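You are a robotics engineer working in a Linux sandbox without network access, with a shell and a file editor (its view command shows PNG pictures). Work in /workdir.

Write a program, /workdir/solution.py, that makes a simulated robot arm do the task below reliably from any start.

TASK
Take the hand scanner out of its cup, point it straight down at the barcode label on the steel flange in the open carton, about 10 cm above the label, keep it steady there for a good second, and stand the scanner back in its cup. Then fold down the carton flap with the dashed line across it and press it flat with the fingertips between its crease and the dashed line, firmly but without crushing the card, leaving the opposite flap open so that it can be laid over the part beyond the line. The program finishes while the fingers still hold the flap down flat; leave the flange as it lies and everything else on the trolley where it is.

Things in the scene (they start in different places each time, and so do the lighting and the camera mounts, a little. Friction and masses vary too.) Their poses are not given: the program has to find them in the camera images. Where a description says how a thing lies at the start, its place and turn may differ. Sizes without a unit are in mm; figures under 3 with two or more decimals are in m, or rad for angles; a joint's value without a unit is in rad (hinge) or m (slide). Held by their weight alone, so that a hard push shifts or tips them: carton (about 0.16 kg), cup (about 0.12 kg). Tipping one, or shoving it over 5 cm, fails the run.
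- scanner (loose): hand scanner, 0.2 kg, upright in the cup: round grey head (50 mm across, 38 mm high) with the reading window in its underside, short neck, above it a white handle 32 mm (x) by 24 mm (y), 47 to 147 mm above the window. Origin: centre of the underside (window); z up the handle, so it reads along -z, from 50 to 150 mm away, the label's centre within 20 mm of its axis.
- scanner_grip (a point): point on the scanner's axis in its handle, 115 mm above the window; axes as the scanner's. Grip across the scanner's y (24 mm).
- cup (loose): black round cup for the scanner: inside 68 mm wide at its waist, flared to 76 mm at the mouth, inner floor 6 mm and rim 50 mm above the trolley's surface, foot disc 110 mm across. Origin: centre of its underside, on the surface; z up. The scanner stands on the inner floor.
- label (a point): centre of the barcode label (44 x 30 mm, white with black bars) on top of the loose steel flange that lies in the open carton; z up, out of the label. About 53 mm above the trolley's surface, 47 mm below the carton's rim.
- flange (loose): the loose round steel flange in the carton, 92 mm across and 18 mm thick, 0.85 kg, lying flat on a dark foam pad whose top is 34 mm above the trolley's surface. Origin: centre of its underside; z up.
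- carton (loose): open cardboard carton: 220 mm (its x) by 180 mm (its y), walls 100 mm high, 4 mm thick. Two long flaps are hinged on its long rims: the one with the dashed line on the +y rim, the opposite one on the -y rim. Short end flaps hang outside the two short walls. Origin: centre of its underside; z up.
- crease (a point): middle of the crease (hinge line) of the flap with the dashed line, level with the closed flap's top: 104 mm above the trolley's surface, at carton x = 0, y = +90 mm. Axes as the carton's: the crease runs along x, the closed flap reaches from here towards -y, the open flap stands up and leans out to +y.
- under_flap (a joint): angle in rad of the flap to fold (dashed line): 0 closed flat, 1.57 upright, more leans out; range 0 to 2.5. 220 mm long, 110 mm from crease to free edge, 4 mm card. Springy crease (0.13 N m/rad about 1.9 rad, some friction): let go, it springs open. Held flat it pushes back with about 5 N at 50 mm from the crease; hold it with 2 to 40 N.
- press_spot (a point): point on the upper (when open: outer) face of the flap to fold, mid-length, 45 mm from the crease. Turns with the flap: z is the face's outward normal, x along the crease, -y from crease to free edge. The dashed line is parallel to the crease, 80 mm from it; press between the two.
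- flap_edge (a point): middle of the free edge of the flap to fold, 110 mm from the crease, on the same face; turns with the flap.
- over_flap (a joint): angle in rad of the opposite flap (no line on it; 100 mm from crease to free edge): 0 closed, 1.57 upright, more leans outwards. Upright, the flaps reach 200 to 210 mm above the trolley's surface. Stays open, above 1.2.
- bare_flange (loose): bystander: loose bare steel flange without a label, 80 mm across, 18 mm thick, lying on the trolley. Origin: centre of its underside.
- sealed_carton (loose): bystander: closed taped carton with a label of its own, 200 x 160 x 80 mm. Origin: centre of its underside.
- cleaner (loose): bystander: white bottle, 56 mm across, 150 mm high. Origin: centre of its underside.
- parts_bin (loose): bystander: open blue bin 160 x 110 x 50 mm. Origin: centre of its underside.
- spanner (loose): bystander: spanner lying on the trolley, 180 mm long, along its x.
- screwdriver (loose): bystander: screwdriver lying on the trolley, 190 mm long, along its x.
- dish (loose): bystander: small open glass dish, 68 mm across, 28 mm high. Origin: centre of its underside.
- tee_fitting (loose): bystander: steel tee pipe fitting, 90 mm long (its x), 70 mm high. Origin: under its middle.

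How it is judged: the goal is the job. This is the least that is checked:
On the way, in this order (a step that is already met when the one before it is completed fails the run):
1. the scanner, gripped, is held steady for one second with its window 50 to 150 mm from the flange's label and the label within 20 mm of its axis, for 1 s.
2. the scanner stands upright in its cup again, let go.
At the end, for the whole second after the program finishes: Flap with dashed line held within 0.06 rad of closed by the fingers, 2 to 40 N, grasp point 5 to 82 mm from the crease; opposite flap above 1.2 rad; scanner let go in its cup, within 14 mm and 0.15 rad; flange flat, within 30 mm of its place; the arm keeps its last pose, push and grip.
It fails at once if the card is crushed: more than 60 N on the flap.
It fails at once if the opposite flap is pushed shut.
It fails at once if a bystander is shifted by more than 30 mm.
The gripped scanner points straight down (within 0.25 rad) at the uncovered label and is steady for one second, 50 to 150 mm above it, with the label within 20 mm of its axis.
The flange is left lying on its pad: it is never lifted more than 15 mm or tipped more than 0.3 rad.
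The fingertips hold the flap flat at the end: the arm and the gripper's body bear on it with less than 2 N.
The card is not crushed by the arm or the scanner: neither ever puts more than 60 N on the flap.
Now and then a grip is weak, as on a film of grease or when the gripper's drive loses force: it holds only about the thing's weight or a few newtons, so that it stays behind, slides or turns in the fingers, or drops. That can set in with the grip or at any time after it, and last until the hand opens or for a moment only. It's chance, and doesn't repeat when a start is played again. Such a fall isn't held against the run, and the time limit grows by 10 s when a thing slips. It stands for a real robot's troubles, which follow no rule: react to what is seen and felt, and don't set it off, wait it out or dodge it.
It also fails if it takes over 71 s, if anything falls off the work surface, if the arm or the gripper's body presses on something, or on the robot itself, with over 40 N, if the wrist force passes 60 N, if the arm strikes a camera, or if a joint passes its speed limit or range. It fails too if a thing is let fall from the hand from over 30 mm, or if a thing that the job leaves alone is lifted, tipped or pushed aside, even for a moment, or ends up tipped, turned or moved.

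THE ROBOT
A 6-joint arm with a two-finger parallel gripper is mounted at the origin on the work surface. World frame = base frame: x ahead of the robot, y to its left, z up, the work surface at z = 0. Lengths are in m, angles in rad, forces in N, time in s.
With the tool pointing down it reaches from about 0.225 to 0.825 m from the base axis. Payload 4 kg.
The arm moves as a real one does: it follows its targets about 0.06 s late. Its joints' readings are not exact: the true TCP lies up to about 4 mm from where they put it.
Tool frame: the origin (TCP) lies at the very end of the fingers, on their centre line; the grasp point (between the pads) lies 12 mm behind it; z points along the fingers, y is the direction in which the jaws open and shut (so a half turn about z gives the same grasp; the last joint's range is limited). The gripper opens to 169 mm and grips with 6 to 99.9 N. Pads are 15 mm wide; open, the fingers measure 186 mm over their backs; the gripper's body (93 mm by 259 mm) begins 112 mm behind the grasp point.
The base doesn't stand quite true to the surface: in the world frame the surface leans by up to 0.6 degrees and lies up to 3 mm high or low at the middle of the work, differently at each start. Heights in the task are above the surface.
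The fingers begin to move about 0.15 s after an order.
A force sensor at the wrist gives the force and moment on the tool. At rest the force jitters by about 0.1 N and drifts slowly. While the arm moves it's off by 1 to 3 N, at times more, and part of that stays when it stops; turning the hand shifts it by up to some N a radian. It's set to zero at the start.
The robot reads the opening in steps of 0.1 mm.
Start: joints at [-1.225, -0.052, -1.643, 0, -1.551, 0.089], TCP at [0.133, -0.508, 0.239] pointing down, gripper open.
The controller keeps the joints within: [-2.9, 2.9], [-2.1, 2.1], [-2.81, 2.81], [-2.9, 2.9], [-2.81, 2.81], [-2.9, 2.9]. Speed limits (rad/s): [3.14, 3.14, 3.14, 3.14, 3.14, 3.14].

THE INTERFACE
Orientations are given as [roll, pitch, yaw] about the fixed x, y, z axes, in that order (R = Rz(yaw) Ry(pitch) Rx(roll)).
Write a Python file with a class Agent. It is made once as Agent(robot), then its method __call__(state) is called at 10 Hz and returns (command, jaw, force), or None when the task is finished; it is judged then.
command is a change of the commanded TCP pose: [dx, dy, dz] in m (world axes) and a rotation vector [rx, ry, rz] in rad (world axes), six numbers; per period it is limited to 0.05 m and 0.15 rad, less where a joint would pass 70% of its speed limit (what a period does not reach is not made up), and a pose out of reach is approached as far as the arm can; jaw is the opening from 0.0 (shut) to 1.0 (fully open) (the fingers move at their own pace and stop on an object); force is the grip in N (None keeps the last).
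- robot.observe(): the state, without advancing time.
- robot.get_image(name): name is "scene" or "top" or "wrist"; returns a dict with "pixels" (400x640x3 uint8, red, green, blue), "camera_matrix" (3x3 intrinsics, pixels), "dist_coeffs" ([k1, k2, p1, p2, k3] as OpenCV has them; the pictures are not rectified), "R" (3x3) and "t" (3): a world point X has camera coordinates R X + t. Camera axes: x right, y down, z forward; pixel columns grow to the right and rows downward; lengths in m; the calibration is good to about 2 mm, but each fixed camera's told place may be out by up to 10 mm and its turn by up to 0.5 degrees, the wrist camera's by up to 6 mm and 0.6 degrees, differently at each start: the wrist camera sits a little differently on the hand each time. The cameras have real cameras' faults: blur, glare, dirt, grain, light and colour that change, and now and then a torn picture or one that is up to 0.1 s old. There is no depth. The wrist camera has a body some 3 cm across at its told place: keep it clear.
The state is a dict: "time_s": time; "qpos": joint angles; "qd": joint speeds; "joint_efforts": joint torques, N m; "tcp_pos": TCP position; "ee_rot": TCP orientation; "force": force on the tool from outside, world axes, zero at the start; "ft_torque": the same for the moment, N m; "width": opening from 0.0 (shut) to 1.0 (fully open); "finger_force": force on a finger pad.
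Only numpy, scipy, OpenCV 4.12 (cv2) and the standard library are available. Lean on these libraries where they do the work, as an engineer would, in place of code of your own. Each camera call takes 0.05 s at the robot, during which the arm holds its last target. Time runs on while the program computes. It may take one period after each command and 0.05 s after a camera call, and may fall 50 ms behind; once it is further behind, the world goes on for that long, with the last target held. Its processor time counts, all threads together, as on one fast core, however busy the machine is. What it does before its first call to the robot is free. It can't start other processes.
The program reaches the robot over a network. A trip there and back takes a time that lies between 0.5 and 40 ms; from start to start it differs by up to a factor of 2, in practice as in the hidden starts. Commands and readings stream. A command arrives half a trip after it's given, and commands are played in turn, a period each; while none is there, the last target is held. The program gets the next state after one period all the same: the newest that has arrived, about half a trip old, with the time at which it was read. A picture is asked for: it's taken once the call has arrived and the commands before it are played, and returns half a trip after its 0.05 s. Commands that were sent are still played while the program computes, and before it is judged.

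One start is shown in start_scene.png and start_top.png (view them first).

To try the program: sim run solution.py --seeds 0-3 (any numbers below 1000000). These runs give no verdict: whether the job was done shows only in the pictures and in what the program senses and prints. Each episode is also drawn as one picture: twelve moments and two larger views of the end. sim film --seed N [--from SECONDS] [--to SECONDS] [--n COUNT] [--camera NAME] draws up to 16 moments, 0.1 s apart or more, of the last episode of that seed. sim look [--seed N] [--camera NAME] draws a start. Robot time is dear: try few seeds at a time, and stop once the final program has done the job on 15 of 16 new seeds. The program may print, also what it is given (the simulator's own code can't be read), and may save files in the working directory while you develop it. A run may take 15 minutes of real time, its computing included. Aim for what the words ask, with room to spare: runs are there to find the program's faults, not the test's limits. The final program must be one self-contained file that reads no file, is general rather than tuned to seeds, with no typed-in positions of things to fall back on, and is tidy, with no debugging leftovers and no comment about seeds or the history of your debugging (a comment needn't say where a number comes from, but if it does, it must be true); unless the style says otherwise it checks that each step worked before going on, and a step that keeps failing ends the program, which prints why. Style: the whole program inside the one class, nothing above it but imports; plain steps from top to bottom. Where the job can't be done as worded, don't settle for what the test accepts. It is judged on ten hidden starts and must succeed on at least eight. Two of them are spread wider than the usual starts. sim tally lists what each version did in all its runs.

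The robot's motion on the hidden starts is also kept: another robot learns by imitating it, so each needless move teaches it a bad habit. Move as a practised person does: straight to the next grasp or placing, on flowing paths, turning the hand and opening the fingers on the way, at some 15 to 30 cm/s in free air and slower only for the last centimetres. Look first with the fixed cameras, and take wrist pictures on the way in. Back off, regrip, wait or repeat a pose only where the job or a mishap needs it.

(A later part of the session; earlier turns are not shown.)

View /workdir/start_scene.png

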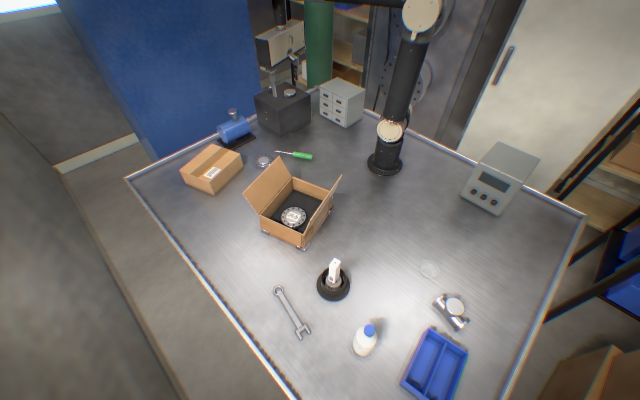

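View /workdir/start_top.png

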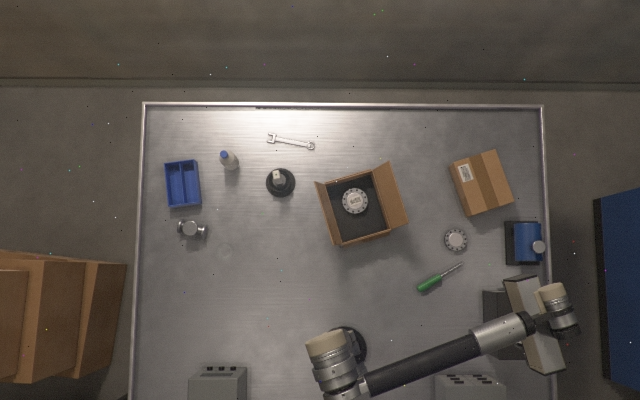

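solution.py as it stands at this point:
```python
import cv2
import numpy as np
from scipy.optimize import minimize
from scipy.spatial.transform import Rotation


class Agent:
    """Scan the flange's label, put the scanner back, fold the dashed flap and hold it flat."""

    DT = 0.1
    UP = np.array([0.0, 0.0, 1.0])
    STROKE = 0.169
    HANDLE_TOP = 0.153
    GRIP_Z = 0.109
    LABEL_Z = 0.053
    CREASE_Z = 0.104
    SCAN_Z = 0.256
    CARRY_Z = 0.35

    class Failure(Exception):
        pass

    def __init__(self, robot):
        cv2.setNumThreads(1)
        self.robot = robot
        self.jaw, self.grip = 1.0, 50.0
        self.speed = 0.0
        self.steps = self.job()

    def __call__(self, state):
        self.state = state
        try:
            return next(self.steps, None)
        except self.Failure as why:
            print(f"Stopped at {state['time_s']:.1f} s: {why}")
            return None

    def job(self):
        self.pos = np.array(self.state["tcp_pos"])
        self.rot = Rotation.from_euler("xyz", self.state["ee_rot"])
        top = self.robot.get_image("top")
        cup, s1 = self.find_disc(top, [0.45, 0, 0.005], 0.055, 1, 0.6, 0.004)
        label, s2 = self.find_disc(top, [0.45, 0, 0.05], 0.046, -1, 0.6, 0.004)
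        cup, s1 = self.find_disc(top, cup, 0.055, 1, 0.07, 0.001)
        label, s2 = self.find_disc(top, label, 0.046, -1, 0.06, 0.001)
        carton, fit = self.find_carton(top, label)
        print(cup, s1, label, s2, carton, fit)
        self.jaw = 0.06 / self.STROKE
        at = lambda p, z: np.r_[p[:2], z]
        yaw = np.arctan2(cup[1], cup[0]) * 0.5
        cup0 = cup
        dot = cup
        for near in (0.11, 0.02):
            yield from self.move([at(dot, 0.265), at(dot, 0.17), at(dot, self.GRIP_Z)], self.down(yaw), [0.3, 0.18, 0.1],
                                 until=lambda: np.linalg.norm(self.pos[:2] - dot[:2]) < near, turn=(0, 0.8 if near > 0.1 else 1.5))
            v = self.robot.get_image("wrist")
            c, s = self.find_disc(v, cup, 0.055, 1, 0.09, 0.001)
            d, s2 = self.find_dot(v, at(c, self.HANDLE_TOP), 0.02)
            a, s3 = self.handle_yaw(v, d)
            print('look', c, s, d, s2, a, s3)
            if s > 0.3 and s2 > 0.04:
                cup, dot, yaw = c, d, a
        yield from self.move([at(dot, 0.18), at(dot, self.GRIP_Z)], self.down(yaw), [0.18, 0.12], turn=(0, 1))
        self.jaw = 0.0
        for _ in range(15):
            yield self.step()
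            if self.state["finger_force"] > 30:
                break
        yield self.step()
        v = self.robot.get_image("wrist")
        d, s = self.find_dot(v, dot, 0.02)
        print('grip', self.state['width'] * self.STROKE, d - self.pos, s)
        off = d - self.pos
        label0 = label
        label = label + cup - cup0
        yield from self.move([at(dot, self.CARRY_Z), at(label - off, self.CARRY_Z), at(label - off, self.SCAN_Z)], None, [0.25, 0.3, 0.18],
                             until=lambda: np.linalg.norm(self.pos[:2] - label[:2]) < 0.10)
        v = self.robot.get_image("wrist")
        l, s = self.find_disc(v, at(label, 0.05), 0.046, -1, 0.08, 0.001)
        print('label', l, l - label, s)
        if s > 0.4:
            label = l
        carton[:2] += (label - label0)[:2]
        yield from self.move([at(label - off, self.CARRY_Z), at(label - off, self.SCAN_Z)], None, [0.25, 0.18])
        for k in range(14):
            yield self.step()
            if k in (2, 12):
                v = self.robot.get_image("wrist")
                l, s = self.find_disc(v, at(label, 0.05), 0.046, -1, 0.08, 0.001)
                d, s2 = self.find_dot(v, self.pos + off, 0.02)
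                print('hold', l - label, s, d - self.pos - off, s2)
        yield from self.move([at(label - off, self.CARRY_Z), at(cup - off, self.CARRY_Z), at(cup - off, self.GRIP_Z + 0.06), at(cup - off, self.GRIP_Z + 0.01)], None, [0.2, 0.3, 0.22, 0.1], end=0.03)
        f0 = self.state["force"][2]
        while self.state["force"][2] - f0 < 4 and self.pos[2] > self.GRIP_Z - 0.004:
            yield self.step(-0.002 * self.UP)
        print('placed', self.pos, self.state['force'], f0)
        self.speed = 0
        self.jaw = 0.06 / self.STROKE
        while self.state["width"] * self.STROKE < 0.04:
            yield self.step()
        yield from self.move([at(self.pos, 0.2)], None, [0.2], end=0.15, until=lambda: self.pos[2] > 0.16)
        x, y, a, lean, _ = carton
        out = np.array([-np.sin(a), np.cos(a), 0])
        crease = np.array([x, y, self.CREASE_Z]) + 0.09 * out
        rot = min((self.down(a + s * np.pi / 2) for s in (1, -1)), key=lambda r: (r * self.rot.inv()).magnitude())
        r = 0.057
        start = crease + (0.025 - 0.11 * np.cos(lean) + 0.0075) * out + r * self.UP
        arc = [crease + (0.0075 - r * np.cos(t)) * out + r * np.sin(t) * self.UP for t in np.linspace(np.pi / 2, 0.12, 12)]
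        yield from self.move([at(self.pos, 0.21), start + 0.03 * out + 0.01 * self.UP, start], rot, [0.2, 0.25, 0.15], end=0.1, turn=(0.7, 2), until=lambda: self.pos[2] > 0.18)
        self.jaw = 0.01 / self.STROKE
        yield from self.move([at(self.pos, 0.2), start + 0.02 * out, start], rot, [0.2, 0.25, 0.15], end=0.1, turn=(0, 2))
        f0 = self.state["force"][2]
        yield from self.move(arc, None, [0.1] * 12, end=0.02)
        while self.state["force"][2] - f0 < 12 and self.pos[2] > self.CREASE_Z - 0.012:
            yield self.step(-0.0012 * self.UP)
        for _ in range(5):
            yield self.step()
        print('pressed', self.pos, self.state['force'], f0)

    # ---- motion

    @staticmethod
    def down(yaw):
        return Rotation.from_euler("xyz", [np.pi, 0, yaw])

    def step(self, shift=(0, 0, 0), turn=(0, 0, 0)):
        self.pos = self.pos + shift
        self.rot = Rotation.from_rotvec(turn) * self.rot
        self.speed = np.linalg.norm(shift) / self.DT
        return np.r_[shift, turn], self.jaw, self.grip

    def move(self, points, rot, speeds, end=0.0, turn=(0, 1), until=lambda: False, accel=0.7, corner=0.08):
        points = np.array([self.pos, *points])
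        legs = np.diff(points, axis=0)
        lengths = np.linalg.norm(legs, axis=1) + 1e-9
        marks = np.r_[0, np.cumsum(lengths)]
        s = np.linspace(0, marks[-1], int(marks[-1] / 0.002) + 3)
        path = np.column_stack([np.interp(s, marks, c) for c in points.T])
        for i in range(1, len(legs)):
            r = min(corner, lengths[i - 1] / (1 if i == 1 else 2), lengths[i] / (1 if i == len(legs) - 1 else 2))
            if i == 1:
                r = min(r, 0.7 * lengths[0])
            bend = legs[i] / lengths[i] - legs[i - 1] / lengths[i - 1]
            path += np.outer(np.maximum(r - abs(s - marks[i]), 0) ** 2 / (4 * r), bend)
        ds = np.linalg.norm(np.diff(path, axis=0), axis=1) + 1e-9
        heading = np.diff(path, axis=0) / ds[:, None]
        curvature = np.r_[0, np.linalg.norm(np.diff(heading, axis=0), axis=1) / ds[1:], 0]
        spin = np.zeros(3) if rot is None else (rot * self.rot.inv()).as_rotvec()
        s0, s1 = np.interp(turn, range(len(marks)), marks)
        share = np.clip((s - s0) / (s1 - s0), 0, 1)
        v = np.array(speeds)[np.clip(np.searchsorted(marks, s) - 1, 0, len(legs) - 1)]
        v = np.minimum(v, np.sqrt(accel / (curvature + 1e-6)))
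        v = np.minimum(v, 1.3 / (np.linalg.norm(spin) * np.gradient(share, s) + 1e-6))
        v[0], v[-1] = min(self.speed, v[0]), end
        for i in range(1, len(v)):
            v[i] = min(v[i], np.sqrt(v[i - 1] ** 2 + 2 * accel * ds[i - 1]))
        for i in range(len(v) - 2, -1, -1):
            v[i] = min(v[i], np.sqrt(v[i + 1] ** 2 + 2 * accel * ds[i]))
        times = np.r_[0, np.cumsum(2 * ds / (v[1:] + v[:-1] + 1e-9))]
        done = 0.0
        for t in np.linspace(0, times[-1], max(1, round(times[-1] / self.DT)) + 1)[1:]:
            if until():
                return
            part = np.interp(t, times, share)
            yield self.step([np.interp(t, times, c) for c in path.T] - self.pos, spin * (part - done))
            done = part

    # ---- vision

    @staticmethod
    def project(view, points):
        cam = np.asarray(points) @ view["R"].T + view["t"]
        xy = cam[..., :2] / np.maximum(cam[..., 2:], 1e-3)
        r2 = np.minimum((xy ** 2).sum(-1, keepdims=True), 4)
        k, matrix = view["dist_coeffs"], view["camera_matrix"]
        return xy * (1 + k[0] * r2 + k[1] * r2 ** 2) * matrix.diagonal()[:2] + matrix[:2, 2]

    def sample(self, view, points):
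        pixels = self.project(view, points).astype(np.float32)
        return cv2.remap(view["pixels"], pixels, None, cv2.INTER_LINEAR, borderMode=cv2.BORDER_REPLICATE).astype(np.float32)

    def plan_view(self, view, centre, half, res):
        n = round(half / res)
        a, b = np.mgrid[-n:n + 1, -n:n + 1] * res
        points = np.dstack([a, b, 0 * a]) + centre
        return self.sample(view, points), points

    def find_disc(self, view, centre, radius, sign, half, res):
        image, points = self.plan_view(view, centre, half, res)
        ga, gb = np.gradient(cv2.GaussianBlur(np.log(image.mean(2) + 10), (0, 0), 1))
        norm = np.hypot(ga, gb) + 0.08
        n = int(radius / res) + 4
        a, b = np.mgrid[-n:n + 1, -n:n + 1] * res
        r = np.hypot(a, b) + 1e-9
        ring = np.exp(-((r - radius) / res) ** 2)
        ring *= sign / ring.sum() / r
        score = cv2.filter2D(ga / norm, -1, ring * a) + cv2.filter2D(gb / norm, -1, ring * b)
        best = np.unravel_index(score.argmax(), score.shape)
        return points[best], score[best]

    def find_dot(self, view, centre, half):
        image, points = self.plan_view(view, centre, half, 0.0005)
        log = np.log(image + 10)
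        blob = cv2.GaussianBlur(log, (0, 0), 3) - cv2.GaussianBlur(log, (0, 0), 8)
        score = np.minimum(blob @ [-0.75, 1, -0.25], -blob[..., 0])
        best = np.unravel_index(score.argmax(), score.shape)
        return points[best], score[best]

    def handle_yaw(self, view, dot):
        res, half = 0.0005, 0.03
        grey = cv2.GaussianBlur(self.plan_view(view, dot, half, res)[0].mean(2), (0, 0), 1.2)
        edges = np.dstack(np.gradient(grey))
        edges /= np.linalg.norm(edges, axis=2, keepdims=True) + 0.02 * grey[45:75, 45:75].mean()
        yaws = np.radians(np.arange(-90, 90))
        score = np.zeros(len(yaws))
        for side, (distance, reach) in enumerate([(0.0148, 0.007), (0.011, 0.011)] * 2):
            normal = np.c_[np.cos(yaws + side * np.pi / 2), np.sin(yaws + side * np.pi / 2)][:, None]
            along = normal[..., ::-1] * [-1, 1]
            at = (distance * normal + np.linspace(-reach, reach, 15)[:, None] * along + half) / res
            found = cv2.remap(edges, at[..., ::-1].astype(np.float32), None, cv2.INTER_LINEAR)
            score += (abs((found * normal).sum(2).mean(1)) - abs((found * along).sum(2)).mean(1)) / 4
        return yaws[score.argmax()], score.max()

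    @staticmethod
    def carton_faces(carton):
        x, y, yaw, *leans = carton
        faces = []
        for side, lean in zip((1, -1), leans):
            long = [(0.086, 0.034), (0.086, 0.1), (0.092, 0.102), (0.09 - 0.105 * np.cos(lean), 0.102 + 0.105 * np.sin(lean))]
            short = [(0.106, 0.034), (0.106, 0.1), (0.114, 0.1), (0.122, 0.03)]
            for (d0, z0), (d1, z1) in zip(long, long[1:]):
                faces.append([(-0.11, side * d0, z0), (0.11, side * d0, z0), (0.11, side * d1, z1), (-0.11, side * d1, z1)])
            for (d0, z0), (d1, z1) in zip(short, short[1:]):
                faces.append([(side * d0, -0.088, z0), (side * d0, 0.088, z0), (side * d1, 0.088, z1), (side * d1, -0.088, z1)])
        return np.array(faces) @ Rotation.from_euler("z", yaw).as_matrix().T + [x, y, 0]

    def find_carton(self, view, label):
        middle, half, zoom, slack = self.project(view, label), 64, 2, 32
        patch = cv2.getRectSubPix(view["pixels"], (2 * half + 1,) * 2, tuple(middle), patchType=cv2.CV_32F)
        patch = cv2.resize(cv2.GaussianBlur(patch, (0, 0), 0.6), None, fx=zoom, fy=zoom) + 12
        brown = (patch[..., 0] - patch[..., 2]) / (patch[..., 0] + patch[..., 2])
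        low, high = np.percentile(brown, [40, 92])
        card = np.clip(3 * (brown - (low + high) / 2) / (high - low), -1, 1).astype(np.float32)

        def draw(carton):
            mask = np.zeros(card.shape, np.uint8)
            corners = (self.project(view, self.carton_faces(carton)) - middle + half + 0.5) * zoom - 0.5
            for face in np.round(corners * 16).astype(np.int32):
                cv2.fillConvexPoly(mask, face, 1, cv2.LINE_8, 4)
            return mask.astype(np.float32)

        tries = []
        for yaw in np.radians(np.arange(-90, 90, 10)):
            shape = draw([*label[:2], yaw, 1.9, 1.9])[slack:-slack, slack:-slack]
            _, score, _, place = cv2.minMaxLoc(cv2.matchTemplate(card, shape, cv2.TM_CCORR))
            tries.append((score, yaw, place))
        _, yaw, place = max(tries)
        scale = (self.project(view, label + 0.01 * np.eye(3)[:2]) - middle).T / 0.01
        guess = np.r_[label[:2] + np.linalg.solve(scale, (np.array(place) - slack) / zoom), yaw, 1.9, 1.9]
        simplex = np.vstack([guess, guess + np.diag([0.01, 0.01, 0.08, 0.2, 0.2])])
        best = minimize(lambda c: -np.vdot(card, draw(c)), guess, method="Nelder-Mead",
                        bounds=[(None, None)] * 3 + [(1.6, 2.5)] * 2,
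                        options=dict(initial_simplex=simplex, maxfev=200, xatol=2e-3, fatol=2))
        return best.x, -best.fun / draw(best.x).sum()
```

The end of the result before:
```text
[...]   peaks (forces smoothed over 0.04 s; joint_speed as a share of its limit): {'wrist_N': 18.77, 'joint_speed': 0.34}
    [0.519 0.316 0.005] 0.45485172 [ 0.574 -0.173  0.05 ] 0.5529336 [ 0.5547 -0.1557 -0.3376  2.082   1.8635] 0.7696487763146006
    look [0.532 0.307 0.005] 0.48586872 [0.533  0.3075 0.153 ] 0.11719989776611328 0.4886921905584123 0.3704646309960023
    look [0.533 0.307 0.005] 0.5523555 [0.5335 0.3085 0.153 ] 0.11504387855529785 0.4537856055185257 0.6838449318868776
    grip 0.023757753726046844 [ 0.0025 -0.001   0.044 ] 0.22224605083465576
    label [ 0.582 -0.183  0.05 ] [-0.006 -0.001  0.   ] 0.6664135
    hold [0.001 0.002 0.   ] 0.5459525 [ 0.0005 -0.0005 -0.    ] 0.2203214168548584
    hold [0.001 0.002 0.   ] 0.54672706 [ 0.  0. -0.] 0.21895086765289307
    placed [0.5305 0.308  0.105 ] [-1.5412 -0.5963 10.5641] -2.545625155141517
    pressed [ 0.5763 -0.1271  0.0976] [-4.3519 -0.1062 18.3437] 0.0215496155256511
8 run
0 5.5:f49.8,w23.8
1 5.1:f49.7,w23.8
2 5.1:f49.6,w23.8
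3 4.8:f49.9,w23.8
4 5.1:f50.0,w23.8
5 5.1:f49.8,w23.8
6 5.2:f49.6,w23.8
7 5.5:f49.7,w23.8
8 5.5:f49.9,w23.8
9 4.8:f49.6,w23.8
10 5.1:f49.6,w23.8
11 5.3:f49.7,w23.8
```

```bash
cd /workdir; cat > t1.py <<'E'
import pickle,numpy as np,cv2
from solution import Agent
np.set_printoptions(precision=3,suppress=True,linewidth=170)
A=Agent(None); rows=[]
for s in range(12):
    pics,log=pickle.load(open(f'e/r{s}.pk','rb'))
    top=pics[0]; l=A.find_disc(top,[.45,0,.05],.046,-1,.6,.004)[0]; l=A.find_disc(top,l,.046,-1,.06,.001)[0]
    c,_=A.find_carton(top,l); l2=A.find_disc(pics[5],l,.046,-1,.08,.001)[0]; c[:2]+=(l2-l)[:2]
    out=[];row=[]
    for side in (0,1):
        a=c[2]+side*np.pi; o=np.array([-np.sin(a),np.cos(a),0]); al=np.array([np.cos(a),np.sin(a),0]); le=c[3+side]
        r,x=np.meshgrid(np.arange(.06,.1,.001),np.arange(-.1,.1,.001),indexing='ij')
        P=np.r_[c[:2],.102]+.088*o+r[...,None]*(-np.cos(le)*o+[0,0,np.sin(le)])+x[...,None]*al
        for v in pics[3:6]:
            im=A.sample(v,P); g=np.log(im[...,0]+10)
            g=cv2.GaussianBlur(g,(0,0),1)
            d=cv2.morphologyEx(g,cv2.MORPH_BLACKHAT,np.ones((1,17),np.uint8)); d=np.minimum(d,.3)
            F=np.abs(np.fft.rfft((d-d.mean(1,keepdims=True))*np.hanning(d.shape[1]),800))/50
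            F=F[:,25:60]; i=np.unravel_index(F.argmax(),F.shape); out.append('%.3f(%.1f)'%(F.max(),800/(i[1]+25)))
            row.append(im[...,::-1].astype(np.uint8))
    rows.append(np.hstack(row))
    ref=pics[3]; hd=[]
    for v in pics[3:]:
        w=dict(ref,pixels=v['pixels']); p=ref['pos']
        d=A.find_dot(w,np.r_[p[:2],.153],.02)[0]
        h=[A.find_disc(w,np.r_[d[:2],.044],.025,sg,.04,.001) for sg in (1,-1)]
        h=max(h,key=lambda h:h[1]); hd.append(np.r_[(h[0]-d)[:2]*1000,h[1]].round(2))
    print(s,*out,*hd)
cv2.imwrite('pics/a.png',cv2.resize(np.vstack(rows),None,fx=1.5,fy=1.5))
# kinematics
from scipy.optimize import least_squares
Q=[];X=[]
for s in range(12):
    for st,p,j in pickle.load(open(f'e/r{s}.pk','rb'))[1][::3]: Q.append(st['qpos']);X.append(st['tcp_pos'])
Q=np.array(Q);X=np.array(X)
B=np.c_[np.sin(Q[:,1]),np.cos(Q[:,1]),np.sin(Q[:,1]-Q[:,2]),np.cos(Q[:,1]-Q[:,2]),np.sin(Q[:,1]+Q[:,2]),np.cos(Q[:,1]+Q[:,2]),np.ones(len(Q))]
for y in (X[:,0]*np.cos(Q[:,0])+X[:,1]*np.sin(Q[:,0]),X[:,2]):
    k=np.linalg.lstsq(B,y,rcond=None)[0]; print(k,np.std(B@k-y))
print(Q.min(0),Q.max(0))
E
python3 t1.py
```

View /workdir/pics/a.png

```text
0 0.000(32.0) 0.069(20.5) 0.130(20.0) 0.000(32.0) 0.001(25.0) 0.000(24.2) [1.   1.   0.49] [-1.    3.    0.27] [-23.    22.     0.21] [-23.    22.     0.21]
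1 0.040(27.6) 0.025(32.0) 0.075(20.5) 0.004(15.7) 0.003(21.1) 0.007(30.8) [-2.   -1.    0.48] [ 1.   -4.    0.23] [-35.    14.     0.26] [-35.    14.     0.26]
2 0.003(29.6) 0.061(20.0) 0.162(20.0) 0.000(32.0) 0.032(32.0) 0.059(30.8) [0.   1.   0.55] [2.   1.   0.37] [-39.    2.    0.3] [-39.    2.    0.3]
3 0.002(32.0) 0.056(24.2) 0.124(20.0) 0.001(27.6) 0.020(32.0) 0.084(32.0) [2.   1.   0.66] [3.   2.   0.29] [20.    7.    0.31] [20.    7.    0.32]
4 0.025(17.0) 0.097(20.0) 0.171(20.0) 0.031(16.3) 0.004(28.6) 0.004(27.6) [-1.    0.    0.55] [ 3.   -9.    0.27] [-12.     2.     0.25] [-12.     3.     0.25]
5 0.083(32.0) 0.023(20.0) 0.148(20.0) 0.000(30.8) 0.059(32.0) 0.049(32.0) [1.   2.   0.54] [2.   2.   0.43] [19.   16.    0.34] [21.    4.    0.32]
6 0.052(32.0) 0.015(22.9) 0.044(20.0) 0.001(32.0) 0.009(23.5) 0.029(30.8) [-1.    1.    0.39] [1.   3.   0.22] [-37.   -10.     0.22] [-37.   -10.     0.22]
7 0.011(32.0) 0.086(20.5) 0.171(20.0) 0.044(32.0) 0.004(24.2) 0.020(25.0) [3.  1.  0.6] [4.   1.   0.37] [-19.    -2.     0.29] [-19.    -2.     0.29]
8 0.032(27.6) 0.052(22.2) 0.097(19.0) 0.007(32.0) 0.004(29.6) 0.006(32.0) [ 0.   -1.    0.63] [-6.   -7.    0.21] [-38.     0.     0.28] [-38.     0.     0.28]
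9 0.042(26.7) 0.030(21.1) 0.109(20.0) 0.025(32.0) 0.006(32.0) 0.020(32.0) [0.   1.   0.52] [0.  1.  0.3] [22.   16.    0.26] [22.   17.    0.27]
10 0.000(30.8) 0.030(18.2) 0.092(20.0) 0.000(32.0) 0.050(32.0) 0.042(32.0) [1.   0.   0.61] [ 31.   -23.     0.23] [-37.   -14.     0.29] [-38.  -14.    0.3]
11 0.000(32.0) 0.054(20.5) 0.171(20.0) 0.000(32.0) 0.029(32.0) 0.046(28.6) [-2.    0.    0.53] [-36.    29.     0.33] [-39.   -10.     0.23] [-39.   -10.     0.23]
[ 0.392  0.023  0.531 -0.007  0.007  0.009 -0.001] 0.0012418036424718172
[-0.002  0.408 -0.002  0.543  0.     0.001 -0.156] 0.00013567884151150978
[-1.227 -0.702 -2.09  -0.012 -1.792 -1.824] [ 0.813  0.37  -0.993  0.007 -1.288  2.203]
```

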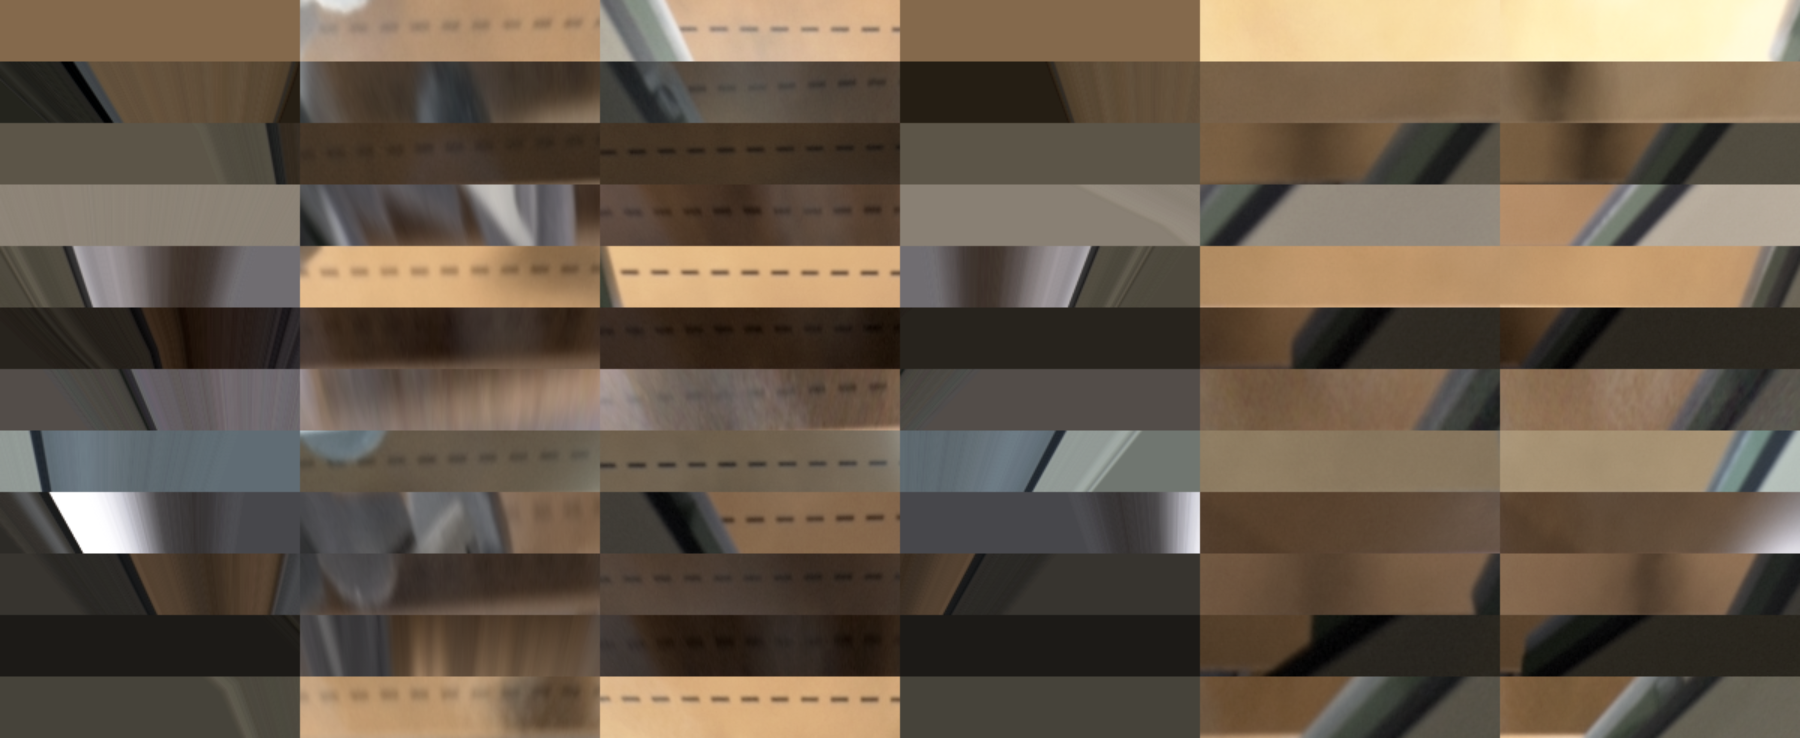

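```bash
cd /workdir; cp solution.py v1.py; cat > head.txt <<'E'
import cv2
import numpy as np
from scipy.optimize import least_squares, minimize
from scipy.spatial.transform import Rotation


class Agent:
    """Scan the flange's label, stand the scanner back in its cup, fold the dashed flap and hold it flat.

    The steps are generators that yield one command per period. The overhead camera gives the
    layout; wrist pictures taken on the way in correct it. Units: m, rad, N, s.
    """

    DT = 0.1
    UP = np.array([0.0, 0.0, 1.0])
    TRIES = 4

    STROKE = 0.169
    JAW_OPEN = 0.06 / STROKE
    JAW_NARROW = 0.01 / STROKE
    GRIP, HARD_GRIP = 50.0, 95.0
    PAD_DEPTH = 0.012         # from the fingertips back to the grasp point
    FINGER_HALF = 0.0075

    CUP_FOOT = (0.055, 1)     # radius; 1: darker than its surroundings, -1: lighter
    FLANGE = (0.046, -1)
    HEAD = (0.025, -1)
    FOOT_Z, FLOOR_Z, FLANGE_Z, CREASE_Z = 0.005, 0.006, 0.05, 0.104
    HEAD_TOP, GRIP_POINT, HANDLE_TOP = 0.038, 0.115, 0.147     # above the scanner's window

    GRIP_Z = FLOOR_Z + GRIP_POINT - PAD_DEPTH                   # fingertip heights
    SCAN_Z = 0.053 + 0.1 + GRIP_POINT - PAD_DEPTH
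    LOOK_Z = 0.265            # the empty hand clears the flaps
    CARRY_Z = 0.355           # the scanner clears them, even if it has slid in the fingers

    class Failure(Exception):
        """A step cannot be done; ends the program."""

    class Dropped(Exception):
        """The scanner has left the fingers."""

    def __init__(self, robot):
        cv2.setNumThreads(1)
        self.robot = robot
        self.jaw, self.grip = self.JAW_OPEN, self.GRIP
        self.velocity = np.zeros(3)
        self.holding = self.scanned = self.in_cup = False
        self.carton_views = []
        self.steps = self.job()

    def __call__(self, state):
        self.state = state
        try:
            return next(self.steps, None)
        except self.Failure as why:
            print(f"Stopped at {state['time_s']:.1f} s: {why}.")
            return None

    # ------------------------------------------------------------------ the job

    def job(self):
        self.pos = np.array(self.state["tcp_pos"])
        self.rot = Rotation.from_euler("xyz", self.state["ee_rot"])
        self.survey()
        yield from self.reach_for_scanner()
        for _ in range(self.TRIES):
            try:
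                yield from self.take_scanner()
                if not self.scanned:
                    yield from self.scan_label()
                yield from self.stand_in_cup()
            except self.Dropped:
                print(f"Lost the scanner at {self.state['time_s']:.1f} s; looking for it.")
                yield from self.find_lost_scanner()
            if self.scanned and self.in_cup:
                break
        else:
            raise self.Failure("the scanner keeps slipping")
        crease, outward, lean = self.dashed_flap()
        yield from self.fold_flap(crease, outward, lean)
        yield from self.press_flap()

    def survey(self):
        """Find the cup, the flange and the carton from above."""
        for _ in range(self.TRIES):
            shots = [self.robot.get_image("top") for _ in range(3)]
            view = dict(shots[0], pixels=np.sort([shot["pixels"] for shot in shots], axis=0)[1])
            found = []
            for disc, z in (self.CUP_FOOT, self.FOOT_Z), (self.FLANGE, self.FLANGE_Z):
                rough, _ = self.find_disc(view, [0.45, 0, z], disc, half=0.66, res=0.004, in_reach=True)
                found.append(self.find_disc(view, rough, disc, half=0.07))
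            (self.cup, cup_score), (self.label, label_score) = found
            self.carton, carton_score = self.find_carton(view, self.label)
            if cup_score > 0.3 and label_score > 0.35 and carton_score > 0.5:
                self.label_from_cup = self.label - self.cup
                self.carton[:2] -= self.label[:2]       # kept relative to the label
                return
        raise self.Failure("the overhead camera does not show the cup and the open carton")

    def reach_for_scanner(self):
        """Cross to the cup, finding the handle with the wrist camera on the way in."""
        self.top = self.at(self.cup, self.FLOOR_Z + self.HANDLE_TOP)
        self.yaw = np.arctan2(self.cup[1], self.cup[0]) / 2
        for near, turned_by in (0.11, 0.8), (0.02, 1.5):
            path = [self.at(self.top, z) for z in (self.LOOK_Z, 0.17, self.GRIP_Z)]
            yield from self.move(path, [0.3, 0.18, 0.12], self.down(self.yaw), turn=(0, turned_by),
                                 until=lambda: self.distance(self.top) < near)
            seen = self.look_in_cup()
        if not seen and not (yield from self.look_in_cup_from_above()):
            raise self.Failure("the wrist camera does not show the scanner in its cup")
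        self.label = self.cup + self.label_from_cup

    def take_scanner(self):
        """Grip the handle and note where it sits in the hand."""
        grasp = self.top - (self.HANDLE_TOP - self.GRIP_POINT + self.PAD_DEPTH) * self.UP
        path = [self.at(grasp, min(self.pos[2], self.top[2] + 0.025)), grasp]
        yield from self.move(path, [0.18, 0.12], self.down(self.yaw))
        self.jaw, self.grip = 0.0, self.GRIP
        yield from self.wait(1.0, until=lambda: self.state["finger_force"] > 0.8 * self.GRIP)
        if self.width() < 0.015:
            raise self.Dropped
        self.grip_view, self.grip_pos, self.grip_rot = self.robot.get_image("wrist"), self.pos, self.rot
        top, score = self.find_dot(self.grip_view, self.top, 0.02)
        self.grip_top = top if score > 0.04 else self.top
        self.offset = self.at(self.grip_top - self.pos, 0)
        self.holding = True

    def scan_label(self):
        """Carry the scanner to the label and hold it there. Gives up at once if the grip fails."""
        def carry(until=lambda: False):
            spot = self.label - self.offset
            path = [self.at(spot, self.CARRY_Z), self.at(spot, self.SCAN_Z)]
            if self.distance(self.grip_pos) < 0.02:
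                path.insert(0, self.at(self.pos, self.CARRY_Z))
            return self.move(path, [0.25, 0.3, 0.2][-len(path):], until=lambda: until() or self.grip_is_weak())

        for check_point in (lambda: self.pos[2] > self.grip_pos[2] + 0.07), (lambda: self.distance(self.label) < 0.1):
            yield from carry(check_point)
            view = self.robot.get_image("wrist")
            if self.has_slipped(view):
                return
        self.look_at_label(view, 0.45)
        yield from carry()
        for _ in range(self.TRIES):
            yield from self.wait(0.3, until=self.grip_is_weak)
            view = self.robot.get_image("wrist")
            if self.has_slipped(view):
                return
            if self.look_at_label(view, 0.3) and self.distance(self.label - self.offset) < 0.007:
                break
            yield from self.move([self.at(self.label - self.offset, self.SCAN_Z)], [0.1])
        else:
            raise self.Failure("the scanner cannot be brought over the label")
        yield from self.wait(1.2, until=self.grip_is_weak)
        view = self.robot.get_image("wrist")
        self.carton_views.append(view)
        self.scanned = not self.has_slipped(view)

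    def stand_in_cup(self):
        """Carry the scanner back, lower it until it stands and let go."""
        yield from self.brake()
        spot = self.at(self.cup - self.offset, self.GRIP_Z)
        above = spot + 0.1 * self.UP
        if self.distance(spot) > 0.03:
            path = [self.at(self.pos, self.CARRY_Z), self.at(spot, self.CARRY_Z), spot]
            yield from self.move(path, [0.2, 0.3, 0.2], until=lambda: self.pos[2] < above[2] + 0.04 and self.distance(spot) < 0.01)
        speed = 0.15
        if self.dot_has_moved(self.robot.get_image("wrist")):
            yield from self.brake()
            spot, speed = (yield from self.line_up_slipped_scanner(above)), 0.04
        rest = self.state["force"][2]
        touches = lambda: self.state["force"][2] > rest + 5
        yield from self.move([spot + 0.004 * self.UP], [speed], end=0.02)
        while not touches() and self.pos[2] > spot[2] - 0.004:
            yield self.step(-0.0015 * self.UP)

        self.holding, self.jaw = False, self.JAW_OPEN
        yield from self.wait(1.0, until=lambda: self.width() > 0.04)
        top, score = self.find_dot(self.robot.get_image("wrist"), self.at(self.cup, self.FLOOR_Z + self.HANDLE_TOP), 0.025)
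        self.in_cup = score > 0.04 and np.linalg.norm((top - self.cup)[:2]) < 0.012
        self.top = top
        if not self.in_cup:
            raise self.Dropped

    def line_up_slipped_scanner(self, above):
        """Measure how the scanner now hangs and bring it upright over the cup; returns where the fingertips must go."""
        yield from self.move([above], [0.15])
        yield from self.wait(0.2)
        slide, tilt = self.pose_in_hand(self.robot.get_image("wrist"))
        print(f"The scanner has slid {1000 * slide:.0f} mm and turned {tilt:.2f} rad in the fingers.")
        upright = self.grip_rot * Rotation.from_euler("y", -tilt)
        grasp_point = self.at(self.cup - self.offset, self.FLOOR_Z + self.GRIP_POINT + slide)
        spot = grasp_point + upright.apply([0, 0, self.PAD_DEPTH])
        yield from self.move([spot + 0.055 * self.UP], [0.1], upright)
        return spot

    def find_lost_scanner(self):
        self.holding, self.in_cup, self.jaw = False, False, self.JAW_OPEN
        yield from self.brake()
        if not (yield from self.look_in_cup_from_above()):
            raise self.Failure("the scanner is not in its cup")

    def dashed_flap(self):
        """Tell the flaps apart; returns the dashed one's crease, its outward direction and its angle."""
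        x, y, yaw, *leans = self.carton
        flaps = []
        for side, lean in zip((1, -1), leans):
            outward = side * np.array([-np.sin(yaw), np.cos(yaw), 0])
            crease = self.at(self.label + [x, y, 0], self.CREASE_Z) + 0.09 * outward
            score = max(self.dash_score(view, crease, outward, lean) for view in self.carton_views)
            flaps.append((score, crease, outward, lean))
        score, *flap = max(flaps, key=lambda flap: flap[0])
        if score < 0.004:
            raise self.Failure("neither flap shows a dashed line")
        return flap

    def fold_flap(self, crease, outward, lean):
        """Come at the flap from outside, both fingertips abreast, and follow its swing down."""
        radius = 0.055
        hinge = crease - 0.003 * outward + self.FINGER_HALF * outward
        start = hinge + (0.025 - 0.11 * np.cos(lean)) * outward + (radius + 0.005) * self.UP
        arc = [hinge + radius * (np.sin(a) * self.UP - np.cos(a) * outward) for a in np.linspace(np.pi / 2, 0.12, 12)]
        heading = np.arctan2(outward[1], outward[0])
        abreast = min((self.down(heading + a) for a in (0, np.pi)), key=lambda r: (r * self.rot.inv()).magnitude())

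        clear = self.FLOOR_Z + self.HANDLE_TOP + 0.015
        if (self.pos - start) @ outward > 0:
            path, speeds = [self.at(self.pos, max(0.205, self.pos[2])), start], [0.22, 0.3]
        else:
            path, speeds = [self.at(self.pos, self.LOOK_Z), self.at(start, self.LOOK_Z), start], [0.22, 0.3, 0.2]
        yield from self.move(path, speeds, until=lambda: self.pos[2] > clear, corner=0.05)
        self.jaw = self.JAW_NARROW
        yield from self.move(path, speeds, abreast, turn=(0, len(path)), end=0.12)
        self.free_force = self.state["force"][2]
        jammed = lambda: np.linalg.norm(self.state["force"]) > 20
        yield from self.move(arc, [0.12] + [0.1] * 11, end=0.02, until=jammed)
        if jammed():
            raise self.Failure("the flap does not give way")

    def press_flap(self):
        """Go on down until the flap stops on the carton, and lean on it with well over its spring's force."""
        push = lambda: self.state["force"][2] - self.free_force
        while push() < 9:
            if self.pos[2] < self.CREASE_Z - 0.018:
                raise self.Failure("the fingers have missed the flap")
            yield self.step(-0.0012 * self.UP)
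        yield from self.wait(0.3)
        for _ in range(10):
            if 11 < push() < 24:
                break
            yield self.step(np.clip((push() - 15) / 6000, -0.001, 0.001) * self.UP)
            yield from self.wait(0.2)
        else:
            raise self.Failure(f"the push on the flap does not settle ({push():.0f} N)")
        if abs(self.state["tcp_pos"][2] - self.CREASE_Z) > 0.012:
            raise self.Failure("the flap has stopped short of flat")
        print(f"Done: holding the flap flat with {push():.0f} N.")

    # ------------------------------------------------------------------ checks

    def look_in_cup(self):
        """Update the cup and the scanner in it from a wrist picture; False if they are not clearly seen."""
        view = self.robot.get_image("wrist")
        cup, cup_score = self.find_disc(view, self.cup, self.CUP_FOOT, half=0.095)
        top, dot_score = self.find_dot(view, self.at(cup, self.FLOOR_Z + self.HANDLE_TOP), 0.02)
        yaw, yaw_score = self.handle_yaw(view, top)
        self.in_cup = cup_score > 0.3 and dot_score > 0.04 and yaw_score > 0.25
        if self.in_cup:
            self.cup, self.top, self.yaw = cup, top, yaw
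        return self.in_cup

    def look_in_cup_from_above(self):
        above = self.at(self.cup, self.LOOK_Z)
        yield from self.brake()
        yield from self.move([self.at(self.pos, max(self.pos[2], self.LOOK_Z)), above], [0.25, 0.25], self.down(self.yaw), turn=(1, 2))
        for _ in range(self.TRIES):
            yield from self.wait(0.1)
            if self.look_in_cup():
                return True
        return False

    def look_at_label(self, view, least_score):
        """The label lies at the flange's centre."""
        self.carton_views.append(view)
        label, score = self.find_disc(view, self.label, self.FLANGE, half=0.085)
        if score > least_score:
            self.label = label
        return score > least_score

    def width(self):
        return self.state["width"] * self.STROKE

    def grip_is_weak(self):
        return self.state["finger_force"] < 0.4 * self.GRIP

    def as_at_grip(self, view):
        """A wrist picture placed where the hand was when it closed, so that a held thing stays put in it."""
        return dict(self.grip_view, pixels=view["pixels"])

    def dot_has_moved(self, view):
        """True if the handle's dot has left its place in the hand; a second picture rules out a faulty one."""
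        def moved(view):
            top, score = self.find_dot(self.as_at_grip(view), self.grip_top, 0.025)
            return score < 0.04 or np.linalg.norm(top - self.grip_top) > 0.002
        return moved(view) and moved(self.robot.get_image("wrist"))

    def has_slipped(self, view):
        slipped = self.grip_is_weak() or self.dot_has_moved(view)
        if slipped:
            print(f"The grip is failing at {self.state['time_s']:.1f} s; setting the scanner down to grip it anew.")
            self.grip = self.HARD_GRIP
        return slipped

    def pose_in_hand(self, view):
        """Slide and tilt (about the jaws' axis) that explain where the dot and the head are seen."""
        view = self.as_at_grip(view)
        pivot = self.grip_top - (self.HANDLE_TOP - self.GRIP_POINT) * self.UP
        head = self.grip_top - (self.HANDLE_TOP - self.HEAD_TOP) * self.UP
        seen = [self.find_dot(view, self.grip_top, 0.03)[0], self.find_disc(view, head, self.HEAD, half=0.06)[0]]

        def miss(pose):
            slide, tilt = pose
            turn = Rotation.from_rotvec(self.grip_rot.apply([0, tilt, 0]))
            points = pivot + turn.apply(np.array([self.grip_top, head]) - pivot - slide * self.UP)
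            return (self.project(view, points) - self.project(view, seen)).ravel()

        return least_squares(miss, [0.01, 0], bounds=([-0.01, -0.5], [0.045, 0.5]), x_scale=[0.01, 0.1]).x

    # ------------------------------------------------------------------ motion

    @staticmethod
    def at(point, z):
        return np.array([point[0], point[1], z])

    @staticmethod
    def down(yaw):
        return Rotation.from_euler("xyz", [np.pi, 0, yaw])

    def distance(self, point):
        """Level distance from the commanded fingertips to a point."""
        return np.linalg.norm((self.pos - point)[:2])

    def step(self, shift=(0, 0, 0), turn=(0, 0, 0)):
        """One period's command."""
        if self.holding and self.width() < 0.015:
            raise self.Dropped
        self.pos = self.pos + shift
        self.rot = Rotation.from_rotvec(turn) * self.rot
        self.velocity = np.array(shift) / self.DT
        return np.r_[shift, turn], self.jaw, self.grip

    def wait(self, seconds, until=lambda: False):
        for _ in range(round(seconds / self.DT)):
            if until():
                return
            yield self.step()

    def brake(self):
        while (speed := np.linalg.norm(self.velocity)) > 0:
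            yield self.step(self.velocity * max(0, 1 - 0.1 / speed) * self.DT)

    def move(self, points, speeds, rot=None, turn=(0, 1), end=0.0, until=lambda: False, corner=0.08):
        """Flow through the points with rounded corners, at most at each leg's speed.

        The hand turns to `rot` between the two places `turn`, counted in legs along the path.
        The move carries on at the present speed and ends at speed `end`, or breaks off at `until`.
        """
        accel, turn_rate = 0.7, 1.3
        points = np.array([self.pos, *points])
        legs = np.diff(points, axis=0)
        lengths = np.linalg.norm(legs, axis=1) + 1e-6
        marks = np.r_[0, np.cumsum(lengths)]
        s = np.linspace(0, marks[-1], int(marks[-1] / 0.002) + 3)
        path = np.column_stack([np.interp(s, marks, axis) for axis in points.T])
        room = lengths / 2
        room[0], room[-1] = 0.8 * lengths[0], 0.8 * lengths[-1]
        for i in range(1, len(legs)):
            reach = min(corner, room[i - 1], room[i])
            bend = legs[i] / lengths[i] - legs[i - 1] / lengths[i - 1]
            path += np.outer(np.maximum(reach - abs(s - marks[i]), 0) ** 2 / (4 * reach), bend)

        spin = np.zeros(3) if rot is None else (rot * self.rot.inv()).as_rotvec()
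        share = np.interp(s, np.interp(turn, range(len(marks)), marks), [0, 1])
        ds = np.linalg.norm(np.diff(path, axis=0), axis=1) + 1e-9
        heading = np.diff(path, axis=0) / ds[:, None]
        curvature = np.r_[0, np.linalg.norm(np.diff(heading, axis=0), axis=1) / ds[1:], 0]
        v = np.array(speeds)[np.clip(np.searchsorted(marks, s) - 1, 0, len(legs) - 1)]
        v = np.minimum(v, np.sqrt(accel / (curvature + 1e-6)))
        v[0], v[-1] = min(np.linalg.norm(self.velocity), v[0]), end
        v = np.minimum(v, turn_rate / (np.linalg.norm(spin) * np.gradient(share, s) + 1e-6))
        for i in range(1, len(v)):
            v[i] = min(v[i], np.sqrt(v[i - 1] ** 2 + 2 * accel * ds[i - 1]))
        for i in range(len(v) - 2, -1, -1):
            v[i] = min(v[i], np.sqrt(v[i + 1] ** 2 + 2 * accel * ds[i]))
        spans = np.maximum(2 * ds / (v[1:] + v[:-1] + 1e-9), np.linalg.norm(spin) * np.diff(share) / turn_rate)
        times = np.r_[0, np.cumsum(spans)]

        turned = 0.0
        for t in np.linspace(0, times[-1], max(1, round(times[-1] / self.DT)) + 1)[1:]:
            if until():
                return
            part = np.interp(t, times, share)
            yield self.step([np.interp(t, times, axis) for axis in path.T] - self.pos, spin * (part - turned))
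            turned = part
        self.velocity *= end > 0

    # ------------------------------------------------------------------ vision

    @staticmethod
    def project(view, points):
        cam = np.asarray(points) @ view["R"].T + view["t"]
        xy = cam[..., :2] / np.maximum(cam[..., 2:], 1e-3)
        r2 = np.minimum((xy ** 2).sum(-1, keepdims=True), 4)
        k, matrix = view["dist_coeffs"], view["camera_matrix"]
        return xy * (1 + k[0] * r2 + k[1] * r2 ** 2) * matrix.diagonal()[:2] + matrix[:2, 2]

    def sample(self, view, points):
        """The picture's colours at a grid of world points."""
        pixels = self.project(view, points).astype(np.float32)
        return cv2.remap(view["pixels"], pixels, None, cv2.INTER_LINEAR, borderMode=cv2.BORDER_REPLICATE).astype(np.float32)

    def plan_view(self, view, centre, half, res):
        """The picture redrawn to scale on a level square about `centre`, and that square's points."""
        n = round(half / res)
        x, y = np.mgrid[-n:n + 1, -n:n + 1] * res
        points = np.dstack([x, y, 0 * x]) + centre
        return self.sample(view, points), points

    def find_disc(self, view, centre, disc, half, res=0.001, in_reach=False):
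        """Centre of a level disc near `centre`, and how well its rim shows (0 to 1)."""
        radius, sign = disc
        image, points = self.plan_view(view, centre, half, res)
        gx, gy = np.gradient(cv2.GaussianBlur(np.log(image.mean(2) + 10), (0, 0), 1))
        norm = np.hypot(gx, gy) + 0.08
        n = int(radius / res) + 4
        x, y = np.mgrid[-n:n + 1, -n:n + 1] * res
        r = np.hypot(x, y) + 1e-9
        ring = np.exp(-((r - radius) / res) ** 2)
        ring *= sign / ring.sum() / r
        score = sum(cv2.filter2D(g / norm, -1, ring * d, borderType=cv2.BORDER_CONSTANT) for g, d in ((gx, x), (gy, y)))
        if in_reach:
            reach = np.linalg.norm(points[..., :2], axis=2)
            score *= (reach > 0.22) & (reach < 0.86)
        best = np.unravel_index(score.argmax(), score.shape)
        return points[best], score[best]

    def find_dot(self, view, centre, half):
        """The green dot on top of the handle, taken to be as high as `centre`, and its contrast."""
        image, points = self.plan_view(view, centre, half, 0.0005)
        log = np.log(image + 10)
        blob = cv2.GaussianBlur(log, (0, 0), 3) - cv2.GaussianBlur(log, (0, 0), 8)
        score = np.minimum(blob @ [-0.75, 1, -0.25], -blob[..., 0])
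        best = np.unravel_index(score.argmax(), score.shape)
        return points[best], score[best]

    def handle_yaw(self, view, top):
        """Turn of the handle's oblong top, and how well its four edges show (0 to 1)."""
        res, half = 0.0005, 0.03
        grey = cv2.GaussianBlur(self.plan_view(view, top, half, res)[0].mean(2), (0, 0), 1.2)
        edges = np.dstack(np.gradient(grey))
        edges /= np.linalg.norm(edges, axis=2, keepdims=True) + 0.02 * grey[45:75, 45:75].mean() + 1e-3
        yaws = np.arctan2(top[1], top[0]) / 2 + np.radians(np.arange(-90, 90))
        score = np.zeros(len(yaws))
        for side, (distance, reach) in enumerate([(0.0148, 0.007), (0.011, 0.011)] * 2):
            normal = np.c_[np.cos(yaws + side * np.pi / 2), np.sin(yaws + side * np.pi / 2)][:, None]
            along = normal[..., ::-1] * [-1, 1]
            spots = (distance * normal + np.linspace(-reach, reach, 15)[:, None] * along + half) / res
            found = cv2.remap(edges, spots[..., ::-1].astype(np.float32), None, cv2.INTER_LINEAR)
            score += (abs((found * normal).sum(2).mean(1)) - abs((found * along).sum(2)).mean(1)) / 4
        return yaws[score.argmax()], score.max()

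    def dash_score(self, view, crease, outward, lean):
        """Strength of a thin dark line of 20 mm pitch on the outer part of a flap."""
        up_flap = np.sin(lean) * self.UP - np.cos(lean) * outward
        r, x = np.mgrid[0.055:0.105:0.001, -0.1:0.1:0.001]
        red = self.sample(view, crease + r[..., None] * up_flap + x[..., None] * np.cross(outward, self.UP))[..., 0]
        line = cv2.morphologyEx(cv2.GaussianBlur(np.log(red + 10), (0, 0), 1), cv2.MORPH_BLACKHAT, np.ones((15, 1), np.uint8))
        line = cv2.GaussianBlur(np.minimum(line, 0.2), (1, 0), 0, sigmaY=2)
        line -= line.mean(1, keepdims=True)
        strength = lambda pitch: abs(line @ (np.hanning(x.shape[1]) * np.exp(2j * np.pi * x[0] / pitch))) / 50
        return (strength(0.02) - np.maximum(strength(0.03), strength(0.015))).max()

    @staticmethod
    def carton_faces(carton):
        """Corners of the card faces seen from above, for a carton (x, y, yaw, its two flap angles)."""
        x, y, yaw, *leans = carton
        faces = []
        for side, lean in zip((1, -1), leans):
            edge = (0.09 - 0.105 * np.cos(lean), 0.102 + 0.105 * np.sin(lean))
            long_side = [(0.086, 0.034), (0.086, 0.1), (0.092, 0.102), edge]
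            short_side = [(0.106, 0.034), (0.106, 0.1), (0.114, 0.1), (0.122, 0.03)]
            for a, b in zip(long_side, long_side[1:]):
                faces.append([(w, side * d, z) for w, (d, z) in zip((-0.11, 0.11, 0.11, -0.11), (a, a, b, b))])
            for a, b in zip(short_side, short_side[1:]):
                faces.append([(side * d, w, z) for w, (d, z) in zip((-0.088, 0.088, 0.088, -0.088), (a, a, b, b))])
        return np.array(faces) @ Rotation.from_euler("z", yaw).as_matrix().T + [x, y, 0]

    def find_carton(self, view, label):
        """Fit the carton's faces to the brown around the label; returns the carton and the fit's quality (up to 1)."""
        middle, half, zoom, slack = self.project(view, label), 64, 2, 32
        patch = cv2.getRectSubPix(view["pixels"], (2 * half + 1,) * 2, tuple(middle), patchType=cv2.CV_32F)
        patch = cv2.resize(cv2.GaussianBlur(patch, (0, 0), 0.6), None, fx=zoom, fy=zoom) + 12
        brown = (patch[..., 0] - patch[..., 2]) / (patch[..., 0] + patch[..., 2])
        low, high = np.percentile(brown, [40, 92])
        card = np.clip(3 * (brown - (low + high) / 2) / (high - low), -1, 1).astype(np.float32)

        def draw(carton):
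            mask = np.zeros(card.shape, np.float32)
            corners = (self.project(view, self.carton_faces(carton)) - middle + half + 0.5) * zoom - 0.5
            for face in np.round(corners * 16).astype(np.int32):
                cv2.fillConvexPoly(mask, face, 1, cv2.LINE_8, shift=4)
            return mask

        matches = []
        for yaw in np.radians(np.arange(-90, 90, 10)):
            shape = draw([*label[:2], yaw, 1.9, 1.9])[slack:-slack, slack:-slack]
            _, score, _, place = cv2.minMaxLoc(cv2.matchTemplate(card, shape, cv2.TM_CCORR))
            matches.append((score, yaw, place))
        _, yaw, place = max(matches)
        pixels_per_metre = (self.project(view, label + 0.01 * np.eye(3)[:2]) - middle).T / 0.01
        guess = np.r_[label[:2] + np.linalg.solve(pixels_per_metre, (np.array(place) - slack) / zoom), yaw, 1.9, 1.9]
        simplex = np.vstack([guess, guess + np.diag([0.01, 0.01, 0.08, 0.2, 0.2])])
        fit = minimize(lambda carton: -np.vdot(card, draw(carton)), guess, method="Nelder-Mead",
                       bounds=[(None, None)] * 3 + [(1.6, 2.5)] * 2,
                       options=dict(initial_simplex=simplex, maxfev=200, xatol=2e-3, fatol=2))
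        return fit.x, -fit.fun / draw(fit.x).sum()
E
cp head.txt solution.py
cat > t2.py <<'E'
import pickle,numpy as np,cv2
from solution import Agent
np.set_printoptions(precision=3,suppress=True,linewidth=170)
class R:
    def get_image(s,n): return s.v
r=R();A=Agent(r)
for s in range(12):
    pics,log=pickle.load(open(f'e/r{s}.pk','rb'))
    r.v=pics[0]; A.survey(); A.look_at_label(pics[5],.3)
    x,y,yaw,*le=A.carton; o=[]
    for side,l in zip((1,-1),le):
        ou=side*np.array([-np.sin(yaw),np.cos(yaw),0]); cr=A.at(A.label+[x,y,0],.104)+.09*ou
        o.append(np.array([A.dash_score(v,cr,ou,l) for v in pics[3:]]))
    A.grip_view=pics[3]; A.grip_top=A.find_dot(pics[3],A.at(pics[3]['pos'],.153),.02)[0]; A.grip_rot=A.down(pics[3]['st']['ee_rot'][2])
    print(s,*o,A.pose_in_hand(pics[3]),np.array([np.linalg.norm(A.find_dot(A.as_at_grip(v),A.grip_top,.025)[0]-A.grip_top)*1000 for v in pics[4:]]))
E
python3 t2.py
```

```text
0 [0.    0.054 0.07  0.073] [0. 0. 0. 0.] [0.    0.004] [0. 0. 0.]
1 [-0.004  0.003  0.043  0.041] [0.    0.001 0.001 0.   ] [-0.002 -0.02 ] [0. 0. 0.]
2 [0.002 0.048 0.078 0.08 ] [0.    0.    0.01  0.011] [0.    0.002] [0. 0. 0.]
3 [0.    0.    0.076 0.081] [-0.     0.001  0.006  0.005] [0.002 0.022] [0. 0. 0.]
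4 [0.001 0.079 0.087 0.087] [-0.  0.  0.  0.] [-0.001 -0.01 ] [0. 0. 0.]
5 [0.01  0.01  0.084 0.087] [ 0.    -0.002  0.001 -0.   ] [0.002 0.019] [0. 0. 0.]
6 [0.    0.001 0.031 0.03 ] [-0.     0.001  0.002  0.002] [-0.    -0.005] [0.5 0.  0. ]
7 [0.    0.062 0.084 0.086] [0.007 0.001 0.001 0.001] [0.002 0.032] [0. 0. 0.]
8 [0.008 0.009 0.051 0.055] [0.    0.    0.001 0.   ] [0.    0.001] [0. 0. 0.]
9 [-0.001  0.006  0.072  0.068] [0.004 0.    0.001 0.002] [0.    0.004] [0.5 0.5 0.5]
10 [0.    0.    0.072 0.072] [0.    0.004 0.008 0.009] [0.001 0.008] [0. 0. 0.]
11 [0.    0.051 0.087 0.086] [ 0.     0.013 -0.006 -0.003] [-0.002 -0.019] [0. 0. 0.]
```

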